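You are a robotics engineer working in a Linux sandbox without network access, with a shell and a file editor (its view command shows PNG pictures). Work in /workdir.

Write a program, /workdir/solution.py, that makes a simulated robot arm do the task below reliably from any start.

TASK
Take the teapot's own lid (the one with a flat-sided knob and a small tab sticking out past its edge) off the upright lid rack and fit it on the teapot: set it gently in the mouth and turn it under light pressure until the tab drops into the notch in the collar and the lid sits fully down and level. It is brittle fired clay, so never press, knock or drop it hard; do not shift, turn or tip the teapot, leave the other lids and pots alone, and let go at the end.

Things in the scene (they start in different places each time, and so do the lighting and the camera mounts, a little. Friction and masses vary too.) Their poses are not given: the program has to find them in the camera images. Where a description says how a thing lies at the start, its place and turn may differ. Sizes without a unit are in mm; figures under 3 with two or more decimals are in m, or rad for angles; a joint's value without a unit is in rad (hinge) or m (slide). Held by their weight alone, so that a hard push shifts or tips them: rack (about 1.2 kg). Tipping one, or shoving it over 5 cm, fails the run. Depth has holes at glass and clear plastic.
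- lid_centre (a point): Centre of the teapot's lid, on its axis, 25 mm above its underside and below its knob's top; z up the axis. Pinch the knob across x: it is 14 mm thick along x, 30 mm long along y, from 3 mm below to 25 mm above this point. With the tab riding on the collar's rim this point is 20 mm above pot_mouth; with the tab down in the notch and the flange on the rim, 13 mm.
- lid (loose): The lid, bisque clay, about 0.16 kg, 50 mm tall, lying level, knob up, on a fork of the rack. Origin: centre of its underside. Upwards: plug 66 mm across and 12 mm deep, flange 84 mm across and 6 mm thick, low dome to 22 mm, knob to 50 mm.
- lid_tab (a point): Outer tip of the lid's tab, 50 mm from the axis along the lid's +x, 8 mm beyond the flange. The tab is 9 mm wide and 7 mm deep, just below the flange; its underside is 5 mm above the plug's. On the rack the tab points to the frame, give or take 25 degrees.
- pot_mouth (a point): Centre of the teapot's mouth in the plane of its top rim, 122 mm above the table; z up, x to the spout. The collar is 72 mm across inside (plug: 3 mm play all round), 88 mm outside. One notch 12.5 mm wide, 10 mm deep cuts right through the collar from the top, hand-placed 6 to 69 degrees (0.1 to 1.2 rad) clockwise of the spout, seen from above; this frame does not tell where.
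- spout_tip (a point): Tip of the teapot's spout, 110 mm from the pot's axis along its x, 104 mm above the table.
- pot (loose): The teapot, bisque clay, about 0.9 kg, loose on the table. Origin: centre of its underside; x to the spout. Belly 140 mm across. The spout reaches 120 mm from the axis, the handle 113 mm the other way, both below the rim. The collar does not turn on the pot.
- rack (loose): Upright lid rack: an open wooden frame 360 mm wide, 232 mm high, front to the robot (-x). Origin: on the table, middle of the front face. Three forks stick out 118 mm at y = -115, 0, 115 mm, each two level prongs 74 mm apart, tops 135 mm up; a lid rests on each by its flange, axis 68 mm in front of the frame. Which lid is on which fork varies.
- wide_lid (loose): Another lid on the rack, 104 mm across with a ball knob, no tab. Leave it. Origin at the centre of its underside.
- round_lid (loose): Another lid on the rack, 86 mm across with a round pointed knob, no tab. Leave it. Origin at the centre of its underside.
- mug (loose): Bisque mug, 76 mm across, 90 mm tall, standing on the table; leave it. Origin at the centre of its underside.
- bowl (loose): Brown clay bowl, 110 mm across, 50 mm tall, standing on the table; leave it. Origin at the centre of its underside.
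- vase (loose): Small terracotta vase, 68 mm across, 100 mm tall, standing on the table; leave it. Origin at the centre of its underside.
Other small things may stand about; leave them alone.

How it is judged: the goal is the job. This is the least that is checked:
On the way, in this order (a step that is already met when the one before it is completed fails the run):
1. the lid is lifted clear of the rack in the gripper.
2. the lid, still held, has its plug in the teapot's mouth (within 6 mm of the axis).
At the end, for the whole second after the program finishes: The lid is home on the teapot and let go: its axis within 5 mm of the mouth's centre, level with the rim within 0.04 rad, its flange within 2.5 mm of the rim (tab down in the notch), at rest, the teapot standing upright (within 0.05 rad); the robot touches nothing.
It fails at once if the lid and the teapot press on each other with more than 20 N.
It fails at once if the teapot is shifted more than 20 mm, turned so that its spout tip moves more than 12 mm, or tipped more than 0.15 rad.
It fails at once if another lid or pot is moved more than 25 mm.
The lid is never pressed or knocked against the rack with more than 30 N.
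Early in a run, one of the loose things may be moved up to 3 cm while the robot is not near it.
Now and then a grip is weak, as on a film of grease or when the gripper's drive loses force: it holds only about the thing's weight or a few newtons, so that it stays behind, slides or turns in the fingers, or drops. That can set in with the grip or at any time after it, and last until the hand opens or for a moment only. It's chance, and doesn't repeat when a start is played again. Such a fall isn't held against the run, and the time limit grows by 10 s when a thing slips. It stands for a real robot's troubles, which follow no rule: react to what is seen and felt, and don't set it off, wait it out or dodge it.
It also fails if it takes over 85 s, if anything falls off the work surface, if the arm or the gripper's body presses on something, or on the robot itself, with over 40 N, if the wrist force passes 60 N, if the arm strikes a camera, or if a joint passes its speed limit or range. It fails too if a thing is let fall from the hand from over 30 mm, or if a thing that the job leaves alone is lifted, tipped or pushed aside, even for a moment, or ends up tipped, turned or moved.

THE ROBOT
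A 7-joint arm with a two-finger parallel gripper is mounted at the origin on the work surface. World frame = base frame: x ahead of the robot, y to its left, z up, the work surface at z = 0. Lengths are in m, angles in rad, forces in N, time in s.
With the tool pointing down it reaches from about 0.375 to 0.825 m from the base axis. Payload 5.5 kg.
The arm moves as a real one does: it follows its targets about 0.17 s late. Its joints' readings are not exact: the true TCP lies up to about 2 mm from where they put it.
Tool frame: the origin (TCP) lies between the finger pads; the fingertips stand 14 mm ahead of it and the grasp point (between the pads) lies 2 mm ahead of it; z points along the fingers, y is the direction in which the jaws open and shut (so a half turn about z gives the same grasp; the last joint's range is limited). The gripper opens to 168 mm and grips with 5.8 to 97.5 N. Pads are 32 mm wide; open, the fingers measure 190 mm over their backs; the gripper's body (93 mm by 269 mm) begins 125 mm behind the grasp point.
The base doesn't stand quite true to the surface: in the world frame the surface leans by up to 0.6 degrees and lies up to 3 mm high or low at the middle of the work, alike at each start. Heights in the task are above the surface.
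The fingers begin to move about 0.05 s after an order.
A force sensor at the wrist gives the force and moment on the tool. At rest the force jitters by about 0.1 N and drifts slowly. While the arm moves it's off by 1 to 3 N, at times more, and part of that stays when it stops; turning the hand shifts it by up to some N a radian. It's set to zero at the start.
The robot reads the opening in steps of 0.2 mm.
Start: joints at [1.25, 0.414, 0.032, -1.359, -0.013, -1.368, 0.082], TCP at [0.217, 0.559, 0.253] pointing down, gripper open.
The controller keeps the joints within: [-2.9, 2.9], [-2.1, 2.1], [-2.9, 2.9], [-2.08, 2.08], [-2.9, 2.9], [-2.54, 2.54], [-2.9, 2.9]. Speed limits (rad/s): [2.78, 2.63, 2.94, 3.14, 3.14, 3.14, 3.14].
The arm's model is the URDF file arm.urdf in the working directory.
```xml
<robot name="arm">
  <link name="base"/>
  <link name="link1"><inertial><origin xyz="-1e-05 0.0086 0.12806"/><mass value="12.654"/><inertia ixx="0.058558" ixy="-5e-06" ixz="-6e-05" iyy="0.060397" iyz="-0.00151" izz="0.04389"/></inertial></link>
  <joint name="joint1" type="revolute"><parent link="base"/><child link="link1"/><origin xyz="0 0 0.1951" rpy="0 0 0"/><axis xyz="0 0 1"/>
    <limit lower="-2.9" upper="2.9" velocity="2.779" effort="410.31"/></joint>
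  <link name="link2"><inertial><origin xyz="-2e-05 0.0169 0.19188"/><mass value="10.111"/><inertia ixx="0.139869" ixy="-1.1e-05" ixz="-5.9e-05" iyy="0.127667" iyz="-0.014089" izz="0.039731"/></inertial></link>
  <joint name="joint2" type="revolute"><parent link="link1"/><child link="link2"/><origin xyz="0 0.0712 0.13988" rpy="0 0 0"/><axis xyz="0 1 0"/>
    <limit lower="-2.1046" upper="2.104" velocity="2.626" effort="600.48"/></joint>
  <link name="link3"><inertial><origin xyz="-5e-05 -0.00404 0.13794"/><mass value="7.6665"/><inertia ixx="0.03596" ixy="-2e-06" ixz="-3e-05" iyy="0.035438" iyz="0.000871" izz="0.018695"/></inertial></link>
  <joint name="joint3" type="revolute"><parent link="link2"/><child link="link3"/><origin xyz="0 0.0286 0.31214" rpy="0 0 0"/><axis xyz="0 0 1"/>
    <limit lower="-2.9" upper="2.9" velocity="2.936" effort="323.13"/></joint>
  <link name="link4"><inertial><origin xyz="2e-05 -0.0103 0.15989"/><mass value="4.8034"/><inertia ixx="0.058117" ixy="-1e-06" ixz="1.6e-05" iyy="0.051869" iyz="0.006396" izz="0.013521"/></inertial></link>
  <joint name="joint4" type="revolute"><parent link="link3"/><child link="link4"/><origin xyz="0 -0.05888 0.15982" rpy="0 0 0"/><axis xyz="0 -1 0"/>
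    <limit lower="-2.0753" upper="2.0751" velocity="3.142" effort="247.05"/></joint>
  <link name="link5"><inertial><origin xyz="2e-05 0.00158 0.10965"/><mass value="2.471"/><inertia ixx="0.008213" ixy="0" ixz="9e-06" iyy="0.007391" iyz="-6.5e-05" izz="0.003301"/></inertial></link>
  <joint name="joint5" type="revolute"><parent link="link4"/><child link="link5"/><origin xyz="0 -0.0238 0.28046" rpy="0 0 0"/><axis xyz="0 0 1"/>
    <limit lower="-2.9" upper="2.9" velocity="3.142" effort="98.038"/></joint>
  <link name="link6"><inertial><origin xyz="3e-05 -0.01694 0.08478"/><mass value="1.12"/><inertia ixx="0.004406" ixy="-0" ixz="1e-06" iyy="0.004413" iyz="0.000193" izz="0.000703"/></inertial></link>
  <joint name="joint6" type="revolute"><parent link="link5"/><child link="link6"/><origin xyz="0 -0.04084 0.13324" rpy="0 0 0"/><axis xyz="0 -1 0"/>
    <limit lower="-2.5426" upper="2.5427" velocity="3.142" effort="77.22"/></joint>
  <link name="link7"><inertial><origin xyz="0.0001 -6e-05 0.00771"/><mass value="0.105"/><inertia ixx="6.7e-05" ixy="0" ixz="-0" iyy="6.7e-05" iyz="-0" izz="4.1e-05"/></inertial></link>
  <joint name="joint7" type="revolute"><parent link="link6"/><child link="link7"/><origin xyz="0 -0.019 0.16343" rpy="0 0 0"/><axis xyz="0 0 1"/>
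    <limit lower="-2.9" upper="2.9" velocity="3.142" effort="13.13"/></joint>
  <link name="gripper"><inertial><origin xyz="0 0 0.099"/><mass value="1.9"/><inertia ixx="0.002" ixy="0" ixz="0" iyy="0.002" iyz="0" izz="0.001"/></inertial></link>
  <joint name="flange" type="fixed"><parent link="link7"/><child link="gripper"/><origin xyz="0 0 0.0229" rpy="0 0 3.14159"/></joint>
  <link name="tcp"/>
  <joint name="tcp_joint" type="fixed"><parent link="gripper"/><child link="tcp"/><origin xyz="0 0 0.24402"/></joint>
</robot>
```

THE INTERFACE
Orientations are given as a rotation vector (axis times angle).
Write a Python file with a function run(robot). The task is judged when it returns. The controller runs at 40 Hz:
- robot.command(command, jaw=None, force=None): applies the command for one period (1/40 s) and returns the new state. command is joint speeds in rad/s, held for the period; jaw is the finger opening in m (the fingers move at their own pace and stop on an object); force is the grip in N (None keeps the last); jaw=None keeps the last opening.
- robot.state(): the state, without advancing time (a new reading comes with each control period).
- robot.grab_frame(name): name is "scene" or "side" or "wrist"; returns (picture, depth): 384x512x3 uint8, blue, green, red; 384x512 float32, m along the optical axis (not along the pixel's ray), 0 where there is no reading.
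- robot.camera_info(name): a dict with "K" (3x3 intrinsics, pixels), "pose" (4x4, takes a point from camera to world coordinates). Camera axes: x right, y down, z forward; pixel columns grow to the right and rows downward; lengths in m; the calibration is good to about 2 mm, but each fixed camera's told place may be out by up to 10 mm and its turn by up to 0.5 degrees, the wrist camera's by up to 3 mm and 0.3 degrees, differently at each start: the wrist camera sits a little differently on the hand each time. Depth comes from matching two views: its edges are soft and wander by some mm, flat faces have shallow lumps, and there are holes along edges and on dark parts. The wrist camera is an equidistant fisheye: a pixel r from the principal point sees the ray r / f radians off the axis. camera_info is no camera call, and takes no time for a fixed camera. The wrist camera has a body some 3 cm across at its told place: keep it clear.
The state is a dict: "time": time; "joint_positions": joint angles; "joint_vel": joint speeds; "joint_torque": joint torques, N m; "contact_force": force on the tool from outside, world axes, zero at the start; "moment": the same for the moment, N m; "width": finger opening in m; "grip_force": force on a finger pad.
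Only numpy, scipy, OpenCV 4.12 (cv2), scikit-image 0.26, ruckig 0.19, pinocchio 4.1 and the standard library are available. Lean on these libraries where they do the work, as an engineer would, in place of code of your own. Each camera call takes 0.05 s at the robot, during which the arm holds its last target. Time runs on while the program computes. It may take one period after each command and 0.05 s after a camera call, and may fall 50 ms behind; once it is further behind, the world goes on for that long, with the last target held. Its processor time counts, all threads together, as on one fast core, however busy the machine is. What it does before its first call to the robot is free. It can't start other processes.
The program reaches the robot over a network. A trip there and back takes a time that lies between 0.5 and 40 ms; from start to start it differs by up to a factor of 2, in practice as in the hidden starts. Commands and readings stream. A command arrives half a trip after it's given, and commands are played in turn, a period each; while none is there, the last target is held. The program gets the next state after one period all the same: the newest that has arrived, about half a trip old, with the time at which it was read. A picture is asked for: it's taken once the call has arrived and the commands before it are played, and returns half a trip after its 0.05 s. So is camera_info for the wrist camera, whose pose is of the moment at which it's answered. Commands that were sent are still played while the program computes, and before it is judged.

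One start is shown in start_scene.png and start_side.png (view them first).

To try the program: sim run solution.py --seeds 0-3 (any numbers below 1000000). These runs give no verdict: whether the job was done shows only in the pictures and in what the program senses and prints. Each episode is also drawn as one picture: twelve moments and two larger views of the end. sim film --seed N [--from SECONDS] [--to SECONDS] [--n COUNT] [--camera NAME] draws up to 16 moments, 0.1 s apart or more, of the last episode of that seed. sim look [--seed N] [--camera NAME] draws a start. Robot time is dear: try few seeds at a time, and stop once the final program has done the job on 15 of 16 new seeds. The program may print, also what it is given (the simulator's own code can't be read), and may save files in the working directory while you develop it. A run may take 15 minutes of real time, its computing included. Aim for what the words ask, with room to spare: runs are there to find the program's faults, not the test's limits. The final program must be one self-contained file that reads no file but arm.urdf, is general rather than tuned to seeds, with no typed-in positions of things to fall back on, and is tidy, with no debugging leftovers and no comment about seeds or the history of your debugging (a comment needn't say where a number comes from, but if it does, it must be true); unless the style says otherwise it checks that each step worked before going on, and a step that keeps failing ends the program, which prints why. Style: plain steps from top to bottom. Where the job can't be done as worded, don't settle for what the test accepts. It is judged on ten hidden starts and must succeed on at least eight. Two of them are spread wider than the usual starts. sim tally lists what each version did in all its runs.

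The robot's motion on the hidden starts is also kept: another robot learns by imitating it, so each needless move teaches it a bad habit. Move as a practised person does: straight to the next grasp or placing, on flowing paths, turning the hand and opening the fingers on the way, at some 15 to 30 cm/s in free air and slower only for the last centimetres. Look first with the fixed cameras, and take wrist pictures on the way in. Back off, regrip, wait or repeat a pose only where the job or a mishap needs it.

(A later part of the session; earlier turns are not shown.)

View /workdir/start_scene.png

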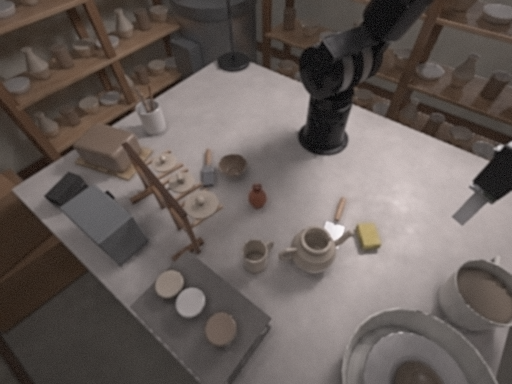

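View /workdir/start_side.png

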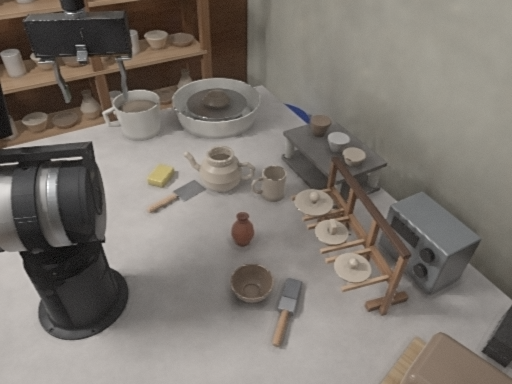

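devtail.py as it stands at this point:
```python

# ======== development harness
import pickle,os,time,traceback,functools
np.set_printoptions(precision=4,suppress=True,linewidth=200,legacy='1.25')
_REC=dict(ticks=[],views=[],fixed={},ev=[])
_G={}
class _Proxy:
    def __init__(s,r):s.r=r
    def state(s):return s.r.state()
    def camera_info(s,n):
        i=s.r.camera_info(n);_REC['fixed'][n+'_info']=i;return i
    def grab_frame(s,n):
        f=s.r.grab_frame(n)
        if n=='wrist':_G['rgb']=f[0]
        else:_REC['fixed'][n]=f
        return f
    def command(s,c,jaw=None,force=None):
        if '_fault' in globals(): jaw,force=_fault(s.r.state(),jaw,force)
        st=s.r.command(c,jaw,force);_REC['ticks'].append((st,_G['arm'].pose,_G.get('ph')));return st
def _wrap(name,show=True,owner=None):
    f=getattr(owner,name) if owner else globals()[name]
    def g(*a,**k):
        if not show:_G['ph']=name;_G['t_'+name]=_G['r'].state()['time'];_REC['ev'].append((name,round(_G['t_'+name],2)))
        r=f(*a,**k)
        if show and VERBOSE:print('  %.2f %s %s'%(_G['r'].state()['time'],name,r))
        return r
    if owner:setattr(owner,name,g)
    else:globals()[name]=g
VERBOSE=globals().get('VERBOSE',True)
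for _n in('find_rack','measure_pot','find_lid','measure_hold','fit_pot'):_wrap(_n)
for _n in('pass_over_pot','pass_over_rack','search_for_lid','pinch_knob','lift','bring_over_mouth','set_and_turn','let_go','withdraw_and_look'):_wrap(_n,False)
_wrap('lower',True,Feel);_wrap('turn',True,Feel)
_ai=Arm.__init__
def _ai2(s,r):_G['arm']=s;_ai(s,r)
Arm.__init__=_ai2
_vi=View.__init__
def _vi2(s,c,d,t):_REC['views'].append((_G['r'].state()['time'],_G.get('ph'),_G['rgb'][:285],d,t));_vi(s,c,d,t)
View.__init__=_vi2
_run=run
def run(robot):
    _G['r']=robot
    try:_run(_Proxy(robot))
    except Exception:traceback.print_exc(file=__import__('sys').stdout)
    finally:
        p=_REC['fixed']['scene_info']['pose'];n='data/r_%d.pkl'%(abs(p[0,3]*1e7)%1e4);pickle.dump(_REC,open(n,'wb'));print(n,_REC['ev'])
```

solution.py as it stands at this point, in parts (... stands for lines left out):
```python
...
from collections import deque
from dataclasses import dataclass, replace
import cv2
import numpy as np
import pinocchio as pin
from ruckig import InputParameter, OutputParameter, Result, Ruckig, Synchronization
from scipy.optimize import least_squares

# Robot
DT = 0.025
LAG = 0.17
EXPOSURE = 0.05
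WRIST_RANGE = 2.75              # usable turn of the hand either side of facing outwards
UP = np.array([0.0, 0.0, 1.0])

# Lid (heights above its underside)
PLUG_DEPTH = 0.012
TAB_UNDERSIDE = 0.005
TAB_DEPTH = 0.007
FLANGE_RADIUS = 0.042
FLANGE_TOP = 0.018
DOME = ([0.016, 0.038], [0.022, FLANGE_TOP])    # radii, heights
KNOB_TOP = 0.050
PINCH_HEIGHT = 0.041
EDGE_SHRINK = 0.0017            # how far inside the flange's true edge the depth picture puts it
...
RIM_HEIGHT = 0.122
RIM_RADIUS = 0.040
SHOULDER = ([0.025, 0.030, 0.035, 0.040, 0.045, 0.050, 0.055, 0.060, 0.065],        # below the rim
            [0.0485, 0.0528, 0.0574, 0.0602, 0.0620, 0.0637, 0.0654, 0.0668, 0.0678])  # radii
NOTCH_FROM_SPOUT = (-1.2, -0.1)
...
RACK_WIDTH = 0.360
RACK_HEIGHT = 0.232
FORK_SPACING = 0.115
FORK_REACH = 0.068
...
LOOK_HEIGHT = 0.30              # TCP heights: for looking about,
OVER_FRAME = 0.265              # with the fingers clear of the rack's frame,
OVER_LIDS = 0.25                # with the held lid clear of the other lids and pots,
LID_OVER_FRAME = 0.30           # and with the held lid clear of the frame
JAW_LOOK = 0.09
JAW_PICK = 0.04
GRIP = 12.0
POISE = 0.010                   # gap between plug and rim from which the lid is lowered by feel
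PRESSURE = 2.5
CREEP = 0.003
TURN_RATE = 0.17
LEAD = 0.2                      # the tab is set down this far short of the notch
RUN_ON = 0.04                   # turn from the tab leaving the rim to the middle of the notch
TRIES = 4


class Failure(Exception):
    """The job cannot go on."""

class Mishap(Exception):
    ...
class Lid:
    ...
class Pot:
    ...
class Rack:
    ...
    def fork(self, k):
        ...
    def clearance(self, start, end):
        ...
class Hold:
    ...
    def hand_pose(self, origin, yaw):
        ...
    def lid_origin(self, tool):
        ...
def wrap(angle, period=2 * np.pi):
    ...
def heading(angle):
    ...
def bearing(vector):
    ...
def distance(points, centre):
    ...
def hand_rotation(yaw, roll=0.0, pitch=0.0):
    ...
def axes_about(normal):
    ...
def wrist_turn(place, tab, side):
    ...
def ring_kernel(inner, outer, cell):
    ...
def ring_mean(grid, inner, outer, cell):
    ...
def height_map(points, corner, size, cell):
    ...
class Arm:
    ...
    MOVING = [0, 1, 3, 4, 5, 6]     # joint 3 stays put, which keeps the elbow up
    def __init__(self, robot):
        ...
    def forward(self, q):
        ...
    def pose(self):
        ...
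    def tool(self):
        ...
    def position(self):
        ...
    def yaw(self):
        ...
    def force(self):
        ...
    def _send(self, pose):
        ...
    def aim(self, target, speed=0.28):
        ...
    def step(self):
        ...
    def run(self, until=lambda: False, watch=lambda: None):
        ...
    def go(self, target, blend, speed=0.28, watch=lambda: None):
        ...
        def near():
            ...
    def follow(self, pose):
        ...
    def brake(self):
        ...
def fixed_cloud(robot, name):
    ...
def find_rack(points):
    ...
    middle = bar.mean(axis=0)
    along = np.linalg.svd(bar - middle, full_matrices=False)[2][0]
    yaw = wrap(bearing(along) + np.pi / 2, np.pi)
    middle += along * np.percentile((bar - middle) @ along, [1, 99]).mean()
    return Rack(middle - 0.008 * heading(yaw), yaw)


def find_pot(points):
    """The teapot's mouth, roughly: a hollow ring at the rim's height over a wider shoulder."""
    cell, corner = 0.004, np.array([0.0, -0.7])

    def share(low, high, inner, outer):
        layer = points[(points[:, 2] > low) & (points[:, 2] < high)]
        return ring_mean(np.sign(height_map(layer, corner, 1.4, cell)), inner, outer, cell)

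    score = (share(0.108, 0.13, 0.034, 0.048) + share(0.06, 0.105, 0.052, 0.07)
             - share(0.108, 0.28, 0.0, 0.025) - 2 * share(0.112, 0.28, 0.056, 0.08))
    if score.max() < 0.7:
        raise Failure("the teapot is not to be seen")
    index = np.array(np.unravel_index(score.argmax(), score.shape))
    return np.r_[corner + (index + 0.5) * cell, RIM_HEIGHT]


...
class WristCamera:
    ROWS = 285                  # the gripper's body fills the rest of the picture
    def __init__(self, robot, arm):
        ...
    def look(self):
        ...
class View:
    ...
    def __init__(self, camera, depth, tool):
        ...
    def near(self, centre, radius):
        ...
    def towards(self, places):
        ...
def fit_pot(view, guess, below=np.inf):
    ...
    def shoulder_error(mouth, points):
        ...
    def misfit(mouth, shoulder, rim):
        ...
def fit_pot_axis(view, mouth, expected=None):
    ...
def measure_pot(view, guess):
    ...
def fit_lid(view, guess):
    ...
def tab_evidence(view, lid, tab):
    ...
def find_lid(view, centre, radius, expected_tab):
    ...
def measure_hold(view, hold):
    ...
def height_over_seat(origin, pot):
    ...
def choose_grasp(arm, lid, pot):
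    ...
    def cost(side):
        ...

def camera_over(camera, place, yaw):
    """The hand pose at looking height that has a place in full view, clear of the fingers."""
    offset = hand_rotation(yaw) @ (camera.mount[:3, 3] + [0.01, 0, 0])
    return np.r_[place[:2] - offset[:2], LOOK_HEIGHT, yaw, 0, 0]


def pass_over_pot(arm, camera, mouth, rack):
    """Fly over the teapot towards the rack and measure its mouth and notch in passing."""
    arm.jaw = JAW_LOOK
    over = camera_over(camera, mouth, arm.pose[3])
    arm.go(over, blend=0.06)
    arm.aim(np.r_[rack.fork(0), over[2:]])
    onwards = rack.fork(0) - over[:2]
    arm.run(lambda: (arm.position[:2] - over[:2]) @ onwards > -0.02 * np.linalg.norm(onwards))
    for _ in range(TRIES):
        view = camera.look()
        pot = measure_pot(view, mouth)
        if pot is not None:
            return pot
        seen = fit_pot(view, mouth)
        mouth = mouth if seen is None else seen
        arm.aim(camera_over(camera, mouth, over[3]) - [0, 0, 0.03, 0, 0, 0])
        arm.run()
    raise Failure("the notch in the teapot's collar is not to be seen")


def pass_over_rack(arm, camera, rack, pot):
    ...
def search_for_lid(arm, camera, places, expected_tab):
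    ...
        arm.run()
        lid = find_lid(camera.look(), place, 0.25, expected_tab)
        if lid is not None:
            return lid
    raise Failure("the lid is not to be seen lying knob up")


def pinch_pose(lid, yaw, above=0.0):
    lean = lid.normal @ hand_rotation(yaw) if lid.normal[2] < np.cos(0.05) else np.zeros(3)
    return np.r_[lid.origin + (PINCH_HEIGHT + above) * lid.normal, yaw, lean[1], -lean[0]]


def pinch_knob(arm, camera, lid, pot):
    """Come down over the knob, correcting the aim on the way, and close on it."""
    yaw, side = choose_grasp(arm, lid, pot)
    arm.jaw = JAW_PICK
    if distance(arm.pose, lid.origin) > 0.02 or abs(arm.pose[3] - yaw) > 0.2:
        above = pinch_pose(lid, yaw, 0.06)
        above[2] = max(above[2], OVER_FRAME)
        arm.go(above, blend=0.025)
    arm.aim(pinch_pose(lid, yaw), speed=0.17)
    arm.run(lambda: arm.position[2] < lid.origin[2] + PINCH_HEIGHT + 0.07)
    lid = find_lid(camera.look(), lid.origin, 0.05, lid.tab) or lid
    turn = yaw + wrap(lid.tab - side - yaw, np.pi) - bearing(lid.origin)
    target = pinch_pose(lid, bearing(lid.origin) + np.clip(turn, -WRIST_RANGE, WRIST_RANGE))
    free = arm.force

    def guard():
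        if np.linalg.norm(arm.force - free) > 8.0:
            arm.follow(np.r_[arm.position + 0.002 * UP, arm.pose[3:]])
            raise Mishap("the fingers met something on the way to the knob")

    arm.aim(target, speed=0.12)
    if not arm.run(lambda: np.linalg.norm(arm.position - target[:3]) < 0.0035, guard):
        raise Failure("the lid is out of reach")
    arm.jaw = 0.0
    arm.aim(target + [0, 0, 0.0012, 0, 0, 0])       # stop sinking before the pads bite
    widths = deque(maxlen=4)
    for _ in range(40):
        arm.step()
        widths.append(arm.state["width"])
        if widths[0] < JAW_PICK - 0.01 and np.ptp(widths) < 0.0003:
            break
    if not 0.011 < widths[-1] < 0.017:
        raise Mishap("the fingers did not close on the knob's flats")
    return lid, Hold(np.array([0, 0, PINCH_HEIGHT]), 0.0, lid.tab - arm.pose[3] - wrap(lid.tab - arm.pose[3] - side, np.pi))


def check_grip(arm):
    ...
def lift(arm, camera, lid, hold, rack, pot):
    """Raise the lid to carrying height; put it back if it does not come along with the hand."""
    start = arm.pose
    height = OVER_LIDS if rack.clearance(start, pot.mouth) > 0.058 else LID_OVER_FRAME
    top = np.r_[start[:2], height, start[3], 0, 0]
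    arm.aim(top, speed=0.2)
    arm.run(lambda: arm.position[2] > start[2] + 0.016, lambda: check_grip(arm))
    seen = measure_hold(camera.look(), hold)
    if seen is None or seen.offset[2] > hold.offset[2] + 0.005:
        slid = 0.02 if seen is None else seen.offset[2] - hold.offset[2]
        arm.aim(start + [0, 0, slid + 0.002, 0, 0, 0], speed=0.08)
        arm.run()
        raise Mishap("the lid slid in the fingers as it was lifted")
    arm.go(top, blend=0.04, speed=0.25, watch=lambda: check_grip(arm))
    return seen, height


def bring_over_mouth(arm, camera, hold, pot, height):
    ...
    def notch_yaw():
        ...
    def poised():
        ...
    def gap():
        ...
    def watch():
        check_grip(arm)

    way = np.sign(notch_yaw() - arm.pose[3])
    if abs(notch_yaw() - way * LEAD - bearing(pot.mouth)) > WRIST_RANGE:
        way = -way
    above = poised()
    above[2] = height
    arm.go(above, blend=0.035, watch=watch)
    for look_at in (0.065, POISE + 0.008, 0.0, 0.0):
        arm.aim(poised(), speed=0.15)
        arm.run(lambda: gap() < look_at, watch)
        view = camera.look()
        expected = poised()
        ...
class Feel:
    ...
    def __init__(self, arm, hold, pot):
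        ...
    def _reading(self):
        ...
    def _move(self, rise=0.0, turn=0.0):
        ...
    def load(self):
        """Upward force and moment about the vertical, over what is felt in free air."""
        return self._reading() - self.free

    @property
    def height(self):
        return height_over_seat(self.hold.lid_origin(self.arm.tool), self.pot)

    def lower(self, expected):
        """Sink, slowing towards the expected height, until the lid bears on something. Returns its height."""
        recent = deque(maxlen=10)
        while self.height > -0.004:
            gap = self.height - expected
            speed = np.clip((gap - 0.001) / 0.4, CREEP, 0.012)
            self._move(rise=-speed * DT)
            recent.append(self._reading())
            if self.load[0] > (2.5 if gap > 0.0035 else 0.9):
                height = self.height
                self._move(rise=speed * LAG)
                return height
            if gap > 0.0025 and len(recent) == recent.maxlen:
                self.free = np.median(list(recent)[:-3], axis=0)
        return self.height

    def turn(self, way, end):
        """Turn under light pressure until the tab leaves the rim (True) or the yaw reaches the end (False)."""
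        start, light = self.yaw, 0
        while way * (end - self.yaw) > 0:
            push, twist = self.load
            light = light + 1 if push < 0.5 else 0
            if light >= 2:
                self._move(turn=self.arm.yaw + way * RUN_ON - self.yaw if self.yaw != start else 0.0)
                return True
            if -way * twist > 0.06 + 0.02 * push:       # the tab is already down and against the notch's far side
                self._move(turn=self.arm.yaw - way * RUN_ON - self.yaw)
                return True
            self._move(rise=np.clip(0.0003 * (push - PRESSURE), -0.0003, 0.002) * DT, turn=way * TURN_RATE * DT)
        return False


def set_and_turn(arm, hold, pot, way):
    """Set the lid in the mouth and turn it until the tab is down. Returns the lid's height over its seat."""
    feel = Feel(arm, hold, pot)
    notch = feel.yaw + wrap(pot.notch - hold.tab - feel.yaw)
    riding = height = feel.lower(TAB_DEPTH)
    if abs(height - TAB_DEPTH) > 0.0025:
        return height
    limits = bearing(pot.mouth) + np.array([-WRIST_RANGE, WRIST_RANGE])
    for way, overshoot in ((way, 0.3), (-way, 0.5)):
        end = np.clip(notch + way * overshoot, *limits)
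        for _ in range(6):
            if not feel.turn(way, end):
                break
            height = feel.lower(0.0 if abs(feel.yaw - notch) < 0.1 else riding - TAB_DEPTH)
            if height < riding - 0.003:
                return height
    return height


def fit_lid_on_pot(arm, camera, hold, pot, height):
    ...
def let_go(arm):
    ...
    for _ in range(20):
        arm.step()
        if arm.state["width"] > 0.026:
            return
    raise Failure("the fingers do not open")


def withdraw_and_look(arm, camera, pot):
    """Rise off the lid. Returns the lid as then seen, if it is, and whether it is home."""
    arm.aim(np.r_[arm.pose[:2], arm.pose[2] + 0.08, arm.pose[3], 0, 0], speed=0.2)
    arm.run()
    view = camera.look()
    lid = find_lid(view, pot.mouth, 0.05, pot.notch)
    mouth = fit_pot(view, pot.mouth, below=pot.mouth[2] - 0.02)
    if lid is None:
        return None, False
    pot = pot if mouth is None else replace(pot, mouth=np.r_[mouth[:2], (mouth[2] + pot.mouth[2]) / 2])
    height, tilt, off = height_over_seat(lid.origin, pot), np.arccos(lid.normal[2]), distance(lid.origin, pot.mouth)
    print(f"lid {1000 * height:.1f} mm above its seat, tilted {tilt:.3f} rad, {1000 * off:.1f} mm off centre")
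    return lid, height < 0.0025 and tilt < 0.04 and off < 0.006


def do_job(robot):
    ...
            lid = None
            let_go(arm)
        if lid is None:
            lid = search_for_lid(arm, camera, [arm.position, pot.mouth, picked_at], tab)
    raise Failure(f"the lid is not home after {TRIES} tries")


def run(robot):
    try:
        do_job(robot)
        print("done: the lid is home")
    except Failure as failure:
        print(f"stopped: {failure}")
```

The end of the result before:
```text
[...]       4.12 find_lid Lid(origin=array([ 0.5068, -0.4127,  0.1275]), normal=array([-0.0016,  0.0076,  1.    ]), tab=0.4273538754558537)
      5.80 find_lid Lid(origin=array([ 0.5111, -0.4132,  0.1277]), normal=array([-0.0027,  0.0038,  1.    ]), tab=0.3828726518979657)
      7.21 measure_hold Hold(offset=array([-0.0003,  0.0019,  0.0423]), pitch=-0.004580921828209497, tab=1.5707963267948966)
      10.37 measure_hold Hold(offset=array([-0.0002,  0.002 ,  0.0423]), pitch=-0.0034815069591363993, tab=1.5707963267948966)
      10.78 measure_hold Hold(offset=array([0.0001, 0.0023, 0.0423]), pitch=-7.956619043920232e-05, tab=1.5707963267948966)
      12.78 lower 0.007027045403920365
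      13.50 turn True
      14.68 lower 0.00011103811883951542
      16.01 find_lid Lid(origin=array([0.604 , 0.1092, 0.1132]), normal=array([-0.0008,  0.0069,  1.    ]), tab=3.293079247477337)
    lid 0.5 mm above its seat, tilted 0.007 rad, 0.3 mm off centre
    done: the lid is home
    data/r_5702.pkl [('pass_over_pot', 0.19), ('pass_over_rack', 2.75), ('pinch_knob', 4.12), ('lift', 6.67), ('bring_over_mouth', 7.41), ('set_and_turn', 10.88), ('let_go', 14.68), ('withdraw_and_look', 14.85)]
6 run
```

```bash
cd /workdir; python3 plot.py 6116 393 5702 2174
cat > t11.py <<'E'
import pickle,glob,time
from solution import *
np.set_printoptions(precision=2,suppress=True,linewidth=200)
class R:
    def __init__(s,D):s.D=D
    def grab_frame(s,n):return s.D[n]
    def camera_info(s,n):return s.D[n+'_info']
rows=[]
for fn in sorted(glob.glob('data/r_*')):
    D=pickle.load(open(fn,'rb'));r=R(D['fixed']);Ps=[fixed_cloud(r,n) for n in('scene','side')];P=np.vstack(Ps);P=P[distance(P,(0.217,0.559))>0.12];rack=find_rack(P)
    at=[t[1] for t in D['ticks'] if t[2]=='lift'][0];k=np.argmin([distance(at,rack.fork(k)) for k in(-1,0,1)])
    row=[]
    for P in Ps:
        ax=np.array([heading(rack.yaw),heading(rack.yaw+np.pi/2)]);L=np.c_[(P[:,:2]-rack.centre)@ax.T,P[:,2]];L=L[np.argsort(L[:,2])]
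        L=L[(abs(L[:,0]+0.06)<0.075)&(abs(L[:,1])<0.19)&(L[:,2]>0.125)&(L[:,2]<0.2)];im=np.zeros((300,760,3),np.uint8);c=cv2.applyColorMap(np.clip((L[:,2]-0.125)/0.055*255,0,255).astype(np.uint8)[:,None],cv2.COLORMAP_TURBO)[:,0]
        for p,cc in zip(L,c):cv2.circle(im,(int((p[1]+0.19)*2000),int((0.015-p[0])*2000)),3,cc.tolist(),-1)
        cv2.circle(im,(int(380+(k-1)*230),290),8,(255,255,255),-1);row.append(cv2.resize(im,(456,180),interpolation=cv2.INTER_AREA))
    rows.append(np.hstack(row))
n=len(rows)//2
cv2.imwrite('data/a.png',np.hstack([np.vstack(rows[:n]),np.vstack(rows[n:2*n])]))
E
python3 t11.py
```

View /workdir/data/p.png

View /workdir/data/a.png

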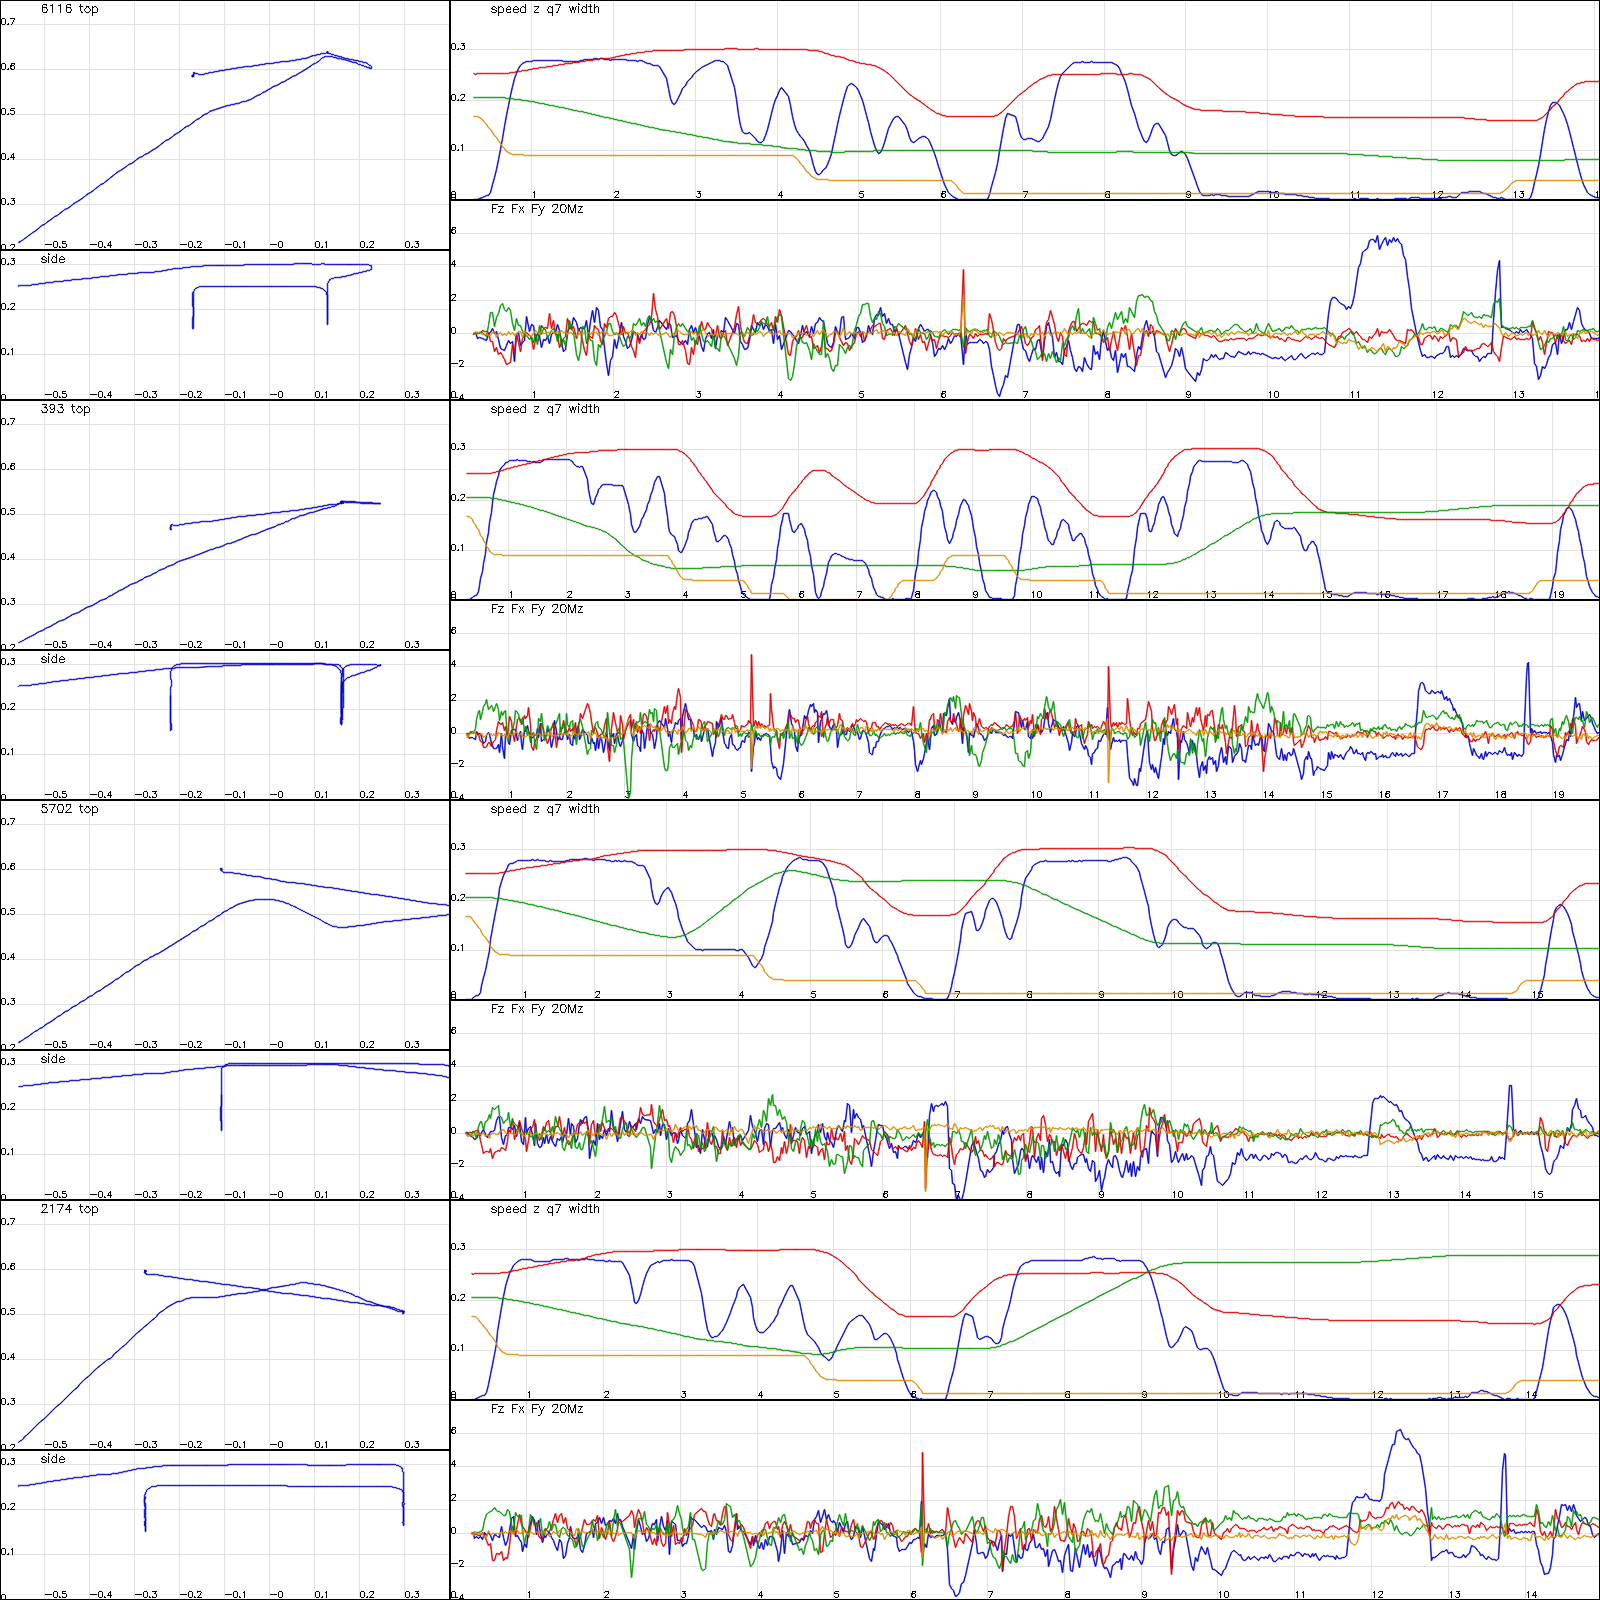

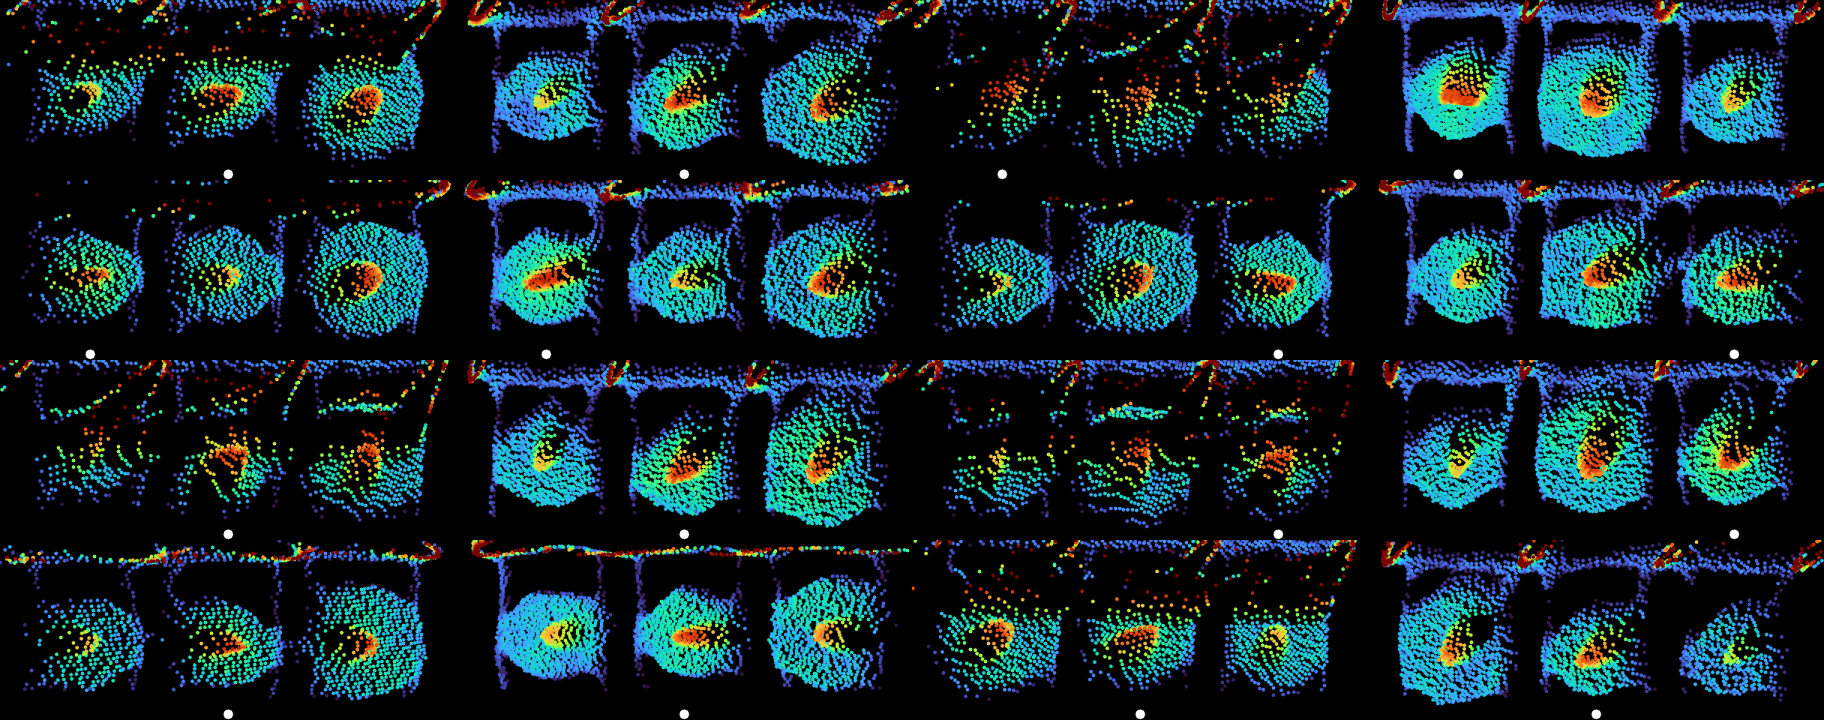

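```bash
cd /workdir; python3 - <<'E'
s=open('solution.py').read()
def rep(a,b):
    global s
    assert s.count(a)==1,a
    s=s.replace(a,b)
def between(a,b,new):
    global s
    i=s.index(a);j=s.index(b,i);s=s[:i]+new+s[j:]
rep("def find_pot(points):",'''def rank_forks(clouds, rack):
    """The forks, likeliest first: the wide lid covers the most area, and the round lid has the lowest knob."""
    forks = [rack.fork(k) for k in (-1, 0, 1)]
    area, knob = np.zeros(3), np.zeros(3)
    for points in clouds:
        layer = points[(points[:, 2] > 0.13) & (points[:, 2] < 0.185)]
        for k, fork in enumerate(forks):
            across, along = (np.abs((layer[:, :2] - fork) @ heading(rack.yaw + a)) for a in (0, np.pi / 2))
            lid = layer[(across < 0.058) & (along < FORK_SPACING / 2)]
            area[k] += np.count_nonzero(height_map(lid, fork - 0.09, 0.18, 0.006))
            middle = lid[distance(lid, fork) < 0.025, 2]
            knob[k] += np.percentile(middle, 88) if len(middle) > 10 else 0.165
    knob[area.argmax()] = 0
    return [forks[k] for k in np.argsort(-knob)]


def find_pot(points):''')
rep("""    cell, corner = 0.004, np.array([0.0, -0.7])
""","""    cell, corner = 0.005, np.array([0.0, -0.65])
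""")
rep("corner, 1.4, cell","corner, 1.3, cell")
between("def pass_over_pot","def pinch_pose",'''def rise_clear(arm):
    """Get the fingers above the rack's frame before travelling."""
    if arm.pose[2] < OVER_FRAME - 0.01:
        arm.go(np.r_[arm.pose[:2], LOOK_HEIGHT, arm.pose[3], 0, 0], blend=0.05)


def pass_over_pot(arm, camera, mouth, onwards):
    """Fly over the teapot towards the next place and measure its mouth and notch in passing."""
    arm.jaw = JAW_LOOK
    over = camera_over(camera, mouth, arm.pose[3])
    arm.go(over, blend=0.06)
    arm.aim(np.r_[onwards, over[2:]])
    arm.run(lambda: distance(arm.position, onwards) < distance(over, onwards) + 0.02)
    for _ in range(TRIES):
        view = camera.look()
        pot = measure_pot(view, mouth)
        if pot is not None:
            return pot
        seen = fit_pot(view, mouth)
        mouth = mouth if seen is None else seen
        arm.aim(camera_over(camera, mouth, over[3]) - [0, 0, 0.03, 0, 0, 0])
        arm.run()
    raise Failure("the notch in the teapot's collar is not to be seen")


def approach_rack(arm, camera, rack, forks, pot):
    """Fly to the likeliest fork and make out the teapot's lid on the way in."""
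    yaw, _ = choose_grasp(arm, Lid(forks[0], UP, rack.yaw), pot)
    arm.aim(np.r_[forks[0], OVER_FRAME + 0.015, yaw, 0, 0])
    for short in (0.05, 0.015):
        arm.run(lambda: distance(arm.position, forks[0]) < short)
        lid = find_lid(camera.look(), rack.fork(0), 0.18, rack.yaw)
        if lid is not None:
            return lid
    return search_for_lid(arm, camera, forks[1:] + forks[:1], rack.yaw)


def search_for_lid(arm, camera, places, expected_tab):
    """Look at one place after another until the lid is seen."""
    rise_clear(arm)
    arm.jaw = JAW_LOOK
    for place in places:
        turn = np.clip(arm.pose[3] - bearing(place), -2.4, 2.4)
        arm.aim(camera_over(camera, place, bearing(place) + turn))
        arm.run()
        lid = find_lid(camera.look(), place, 0.3, expected_tab)
        if lid is not None:
            return lid
    raise Failure("the lid is not to be seen lying knob up")


''')
rep("""> 0.2:
        above = pinch_pose(lid, yaw, 0.06)
        above[2] = max(above[2], OVER_FRAME)
        arm.go(above, blend=0.025)
""","""> 0.3:
        rise_clear(arm)
        above = pinch_pose(lid, yaw, 0.06)
        above[2] = max(above[2], OVER_FRAME - 0.01)
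        arm.go(above, blend=0.025)
""")
between("    if seen is None or seen.offset[2]","    arm.go(top, blend",'''    if seen is None or seen.offset[2] > hold.offset[2] + 0.005:
        arm.brake()
        slid = np.inf if seen is None else seen.offset[2] - hold.offset[2]
        if arm.position[2] - start[2] - slid > 0.015:       # off its support: take it back down first
            free = arm.force[2]
            arm.aim(start + [0, 0, slid + 0.003, 0, 0, 0], speed=0.08)
            arm.run(lambda: arm.force[2] > free + 5.0, lambda: check_grip(arm))
            arm.brake()
        raise Mishap("the lid slid in the fingers as it was lifted")
''')
rep("    seen = measure_hold(camera.look(), hold)\n","    view = camera.look()\n    seen = measure_hold(view, hold)\n")
rep("arm.position[2] - start[2] - slid > 0.015:       #","view.tool[2, 3] - start[2] - slid > 0.006:      #")
between("    def lower(self","    def turn(self",'''    def lower(self, expected, cautious=0.0):
        """Sink until the lid bears on something, and keep light pressure on it. Returns its height.

        It slows to a creep near the expected height, and creeps the first `cautious` metres too."""
        start, recent = self.z, deque(maxlen=10)
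        while self.height > -0.004:
            gap = self.height - expected
            creeping = start - self.z < cautious
            speed = CREEP if creeping else np.clip((gap - 0.0012) / 0.4, CREEP, 0.012)
            twist = self.load[1]
            give = 2.0 * (twist - np.clip(twist, -0.025, 0.025))    # yield if the tab rubs the notch's side
            self._move(rise=-speed * DT, turn=np.clip(give, -0.05, 0.05) * DT)
            if self.load[0] > (0.9 if creeping or gap < 0.0035 else 2.5):
                height = self.height
                self._move(rise=self.hold.lid_origin(self.arm.tool)[2] - PRESSURE / STIFFNESS - self.z)
                return height
            recent.append(self._reading())
            if gap > 0.0025 and len(recent) == recent.maxlen:
                self.free = np.median(list(recent)[:-3], axis=0)
        return self.height

''')
rep("feel.lower(0.0 if abs(feel.yaw - notch) < 0.1 else riding - TAB_DEPTH)","feel.lower(riding - TAB_DEPTH, cautious=0.0008)")
rep("WRIST_RANGE = ","STIFFNESS = 9000.0              # N/m, of the arm against an upward push\nWRIST_RANGE = ")
rep("RUN_ON = 0.04  ","RUN_ON = 0.045 ")
between("def withdraw_and_look","def run(robot)",'''def withdraw(arm, camera, height):
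    """Rise straight up to a height from which the lid can be seen, and look."""
    arm.aim(np.r_[arm.plan.target_position[:2], max(height, arm.pose[2]), arm.pose[3], 0, 0], speed=0.2)
    arm.run()
    return camera.look()


def is_home(view, lid, pot):
    mouth = fit_pot(view, pot.mouth, below=pot.mouth[2] - 0.02)
    pot = pot if mouth is None else replace(pot, mouth=np.r_[mouth[:2], (mouth[2] + pot.mouth[2]) / 2])
    height, tilt, off = height_over_seat(lid.origin, pot), np.arccos(lid.normal[2]), distance(lid.origin, pot.mouth)
    if off < FLANGE_RADIUS:
        print(f"the lid is {1000 * height:.1f} mm above its seat, {1000 * off:.1f} mm off centre, tilted {tilt:.3f} rad")
    return abs(height) < 0.0025 and tilt < 0.04 and off < 0.005


def do_job(robot):
    arm = Arm(robot)
    camera = WristCamera(robot, arm)
    clouds = [fixed_cloud(robot, name) for name in ("scene", "side")]
    points = np.vstack(clouds)
    points = points[distance(points, arm.position) > 0.12]
    rack, mouth = find_rack(points), find_pot(points)
    forks = rank_forks(clouds, rack)

    pot = pass_over_pot(arm, camera, mouth, forks[0])
    lid = approach_rack(arm, camera, rack, forks, pot)
    for _ in range(TRIES):
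        support, tab = lid.origin, lid.tab
        try:
            lid, hold = pinch_knob(arm, camera, lid, pot)
            hold, height = lift(arm, camera, lid, hold, rack, pot)
            pot = fit_lid_on_pot(arm, camera, hold, pot, height)
        except Mishap as mishap:
            print(mishap)
        let_go(arm)
        last_held = arm.position
        if distance(last_held, pot.mouth) < distance(last_held, support):
            support, tab = pot.mouth - PLUG_DEPTH * UP, pot.notch
        view = withdraw(arm, camera, support[2] + PINCH_HEIGHT + 0.08)
        lid = find_lid(view, last_held, 0.15, tab)
        if lid is not None and is_home(view, lid, pot):
            return
        print("the lid is not home: taking it afresh")
        lid = lid or search_for_lid(arm, camera, [last_held, support, pot.mouth], tab)
    raise Failure(f"the lid is not home after {TRIES} tries")


''')
open('solution.py','w').write(s)
E
sed -i "s/'pass_over_rack'/'approach_rack'/; s/'withdraw_and_look'/'withdraw'/" devtail.py
cat > t12.py <<'E'
import pickle,glob,time
from solution import *
src=open('solution.py').read().replace("    knob[area.argmax()] = 0","    print(area,knob*500,end=' ')\n    knob[area.argmax()] = 0");exec(src)
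np.set_printoptions(precision=1,suppress=True,linewidth=200)
class R:
    def __init__(s,D):s.D=D
    def grab_frame(s,n):return s.D[n]
    def camera_info(s,n):return s.D[n+'_info']
for fn in sorted(glob.glob('data/r_*')):
    D=pickle.load(open(fn,'rb'));r=R(D['fixed']);Ps=[fixed_cloud(r,n) for n in('scene','side')];P=np.vstack(Ps);P=P[distance(P,(0.217,0.559))>0.12];rack=find_rack(P)
    at=[t[1] for t in D['ticks'] if t[2]=='lift'][0];k=np.argmin([distance(at,rack.fork(k)) for k in(-1,0,1)])
    f=rank_forks(Ps,rack);print(fn,k,'%.3f'%distance(at,f[0]),1000*find_pot(P))
E
python3 t12.py
```

```text
[294. 320. 452.] [153.6 167.1 166.6] data/r_1432.pkl 1 0.007 [407.5 407.5 122. ]
[327. 353. 467.] [165.4 156.4 166.3] data/r_2174.pkl 0 0.006 [592.5 277.5 122. ]
[289. 277. 430.] [158.1 168.  167.1] data/r_393.pkl 1 0.008 [472.5 217.5 122. ]
[321. 300. 432.] [155.8 164.5 161.6] data/r_5334.pkl 1 0.007 [572.5 177.5 122. ]
[281. 401. 299.] [170.4 166.5 160.4] data/r_5702.pkl 0 0.010 [592.5 112.5 122. ]
[338. 474. 332.] [154.2 165.3 166.1] data/r_6116.pkl 2 0.009 [577.5 177.5 122. ]
[266. 404. 281.] [157.6 168.9 167.2] data/r_638.pkl 2 0.006 [577.5 287.5 122. ]
[429. 302. 318.] [163.6 166.2 153.1] data/r_7551.pkl 1 0.004 [477.5 217.5 122. ]
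```

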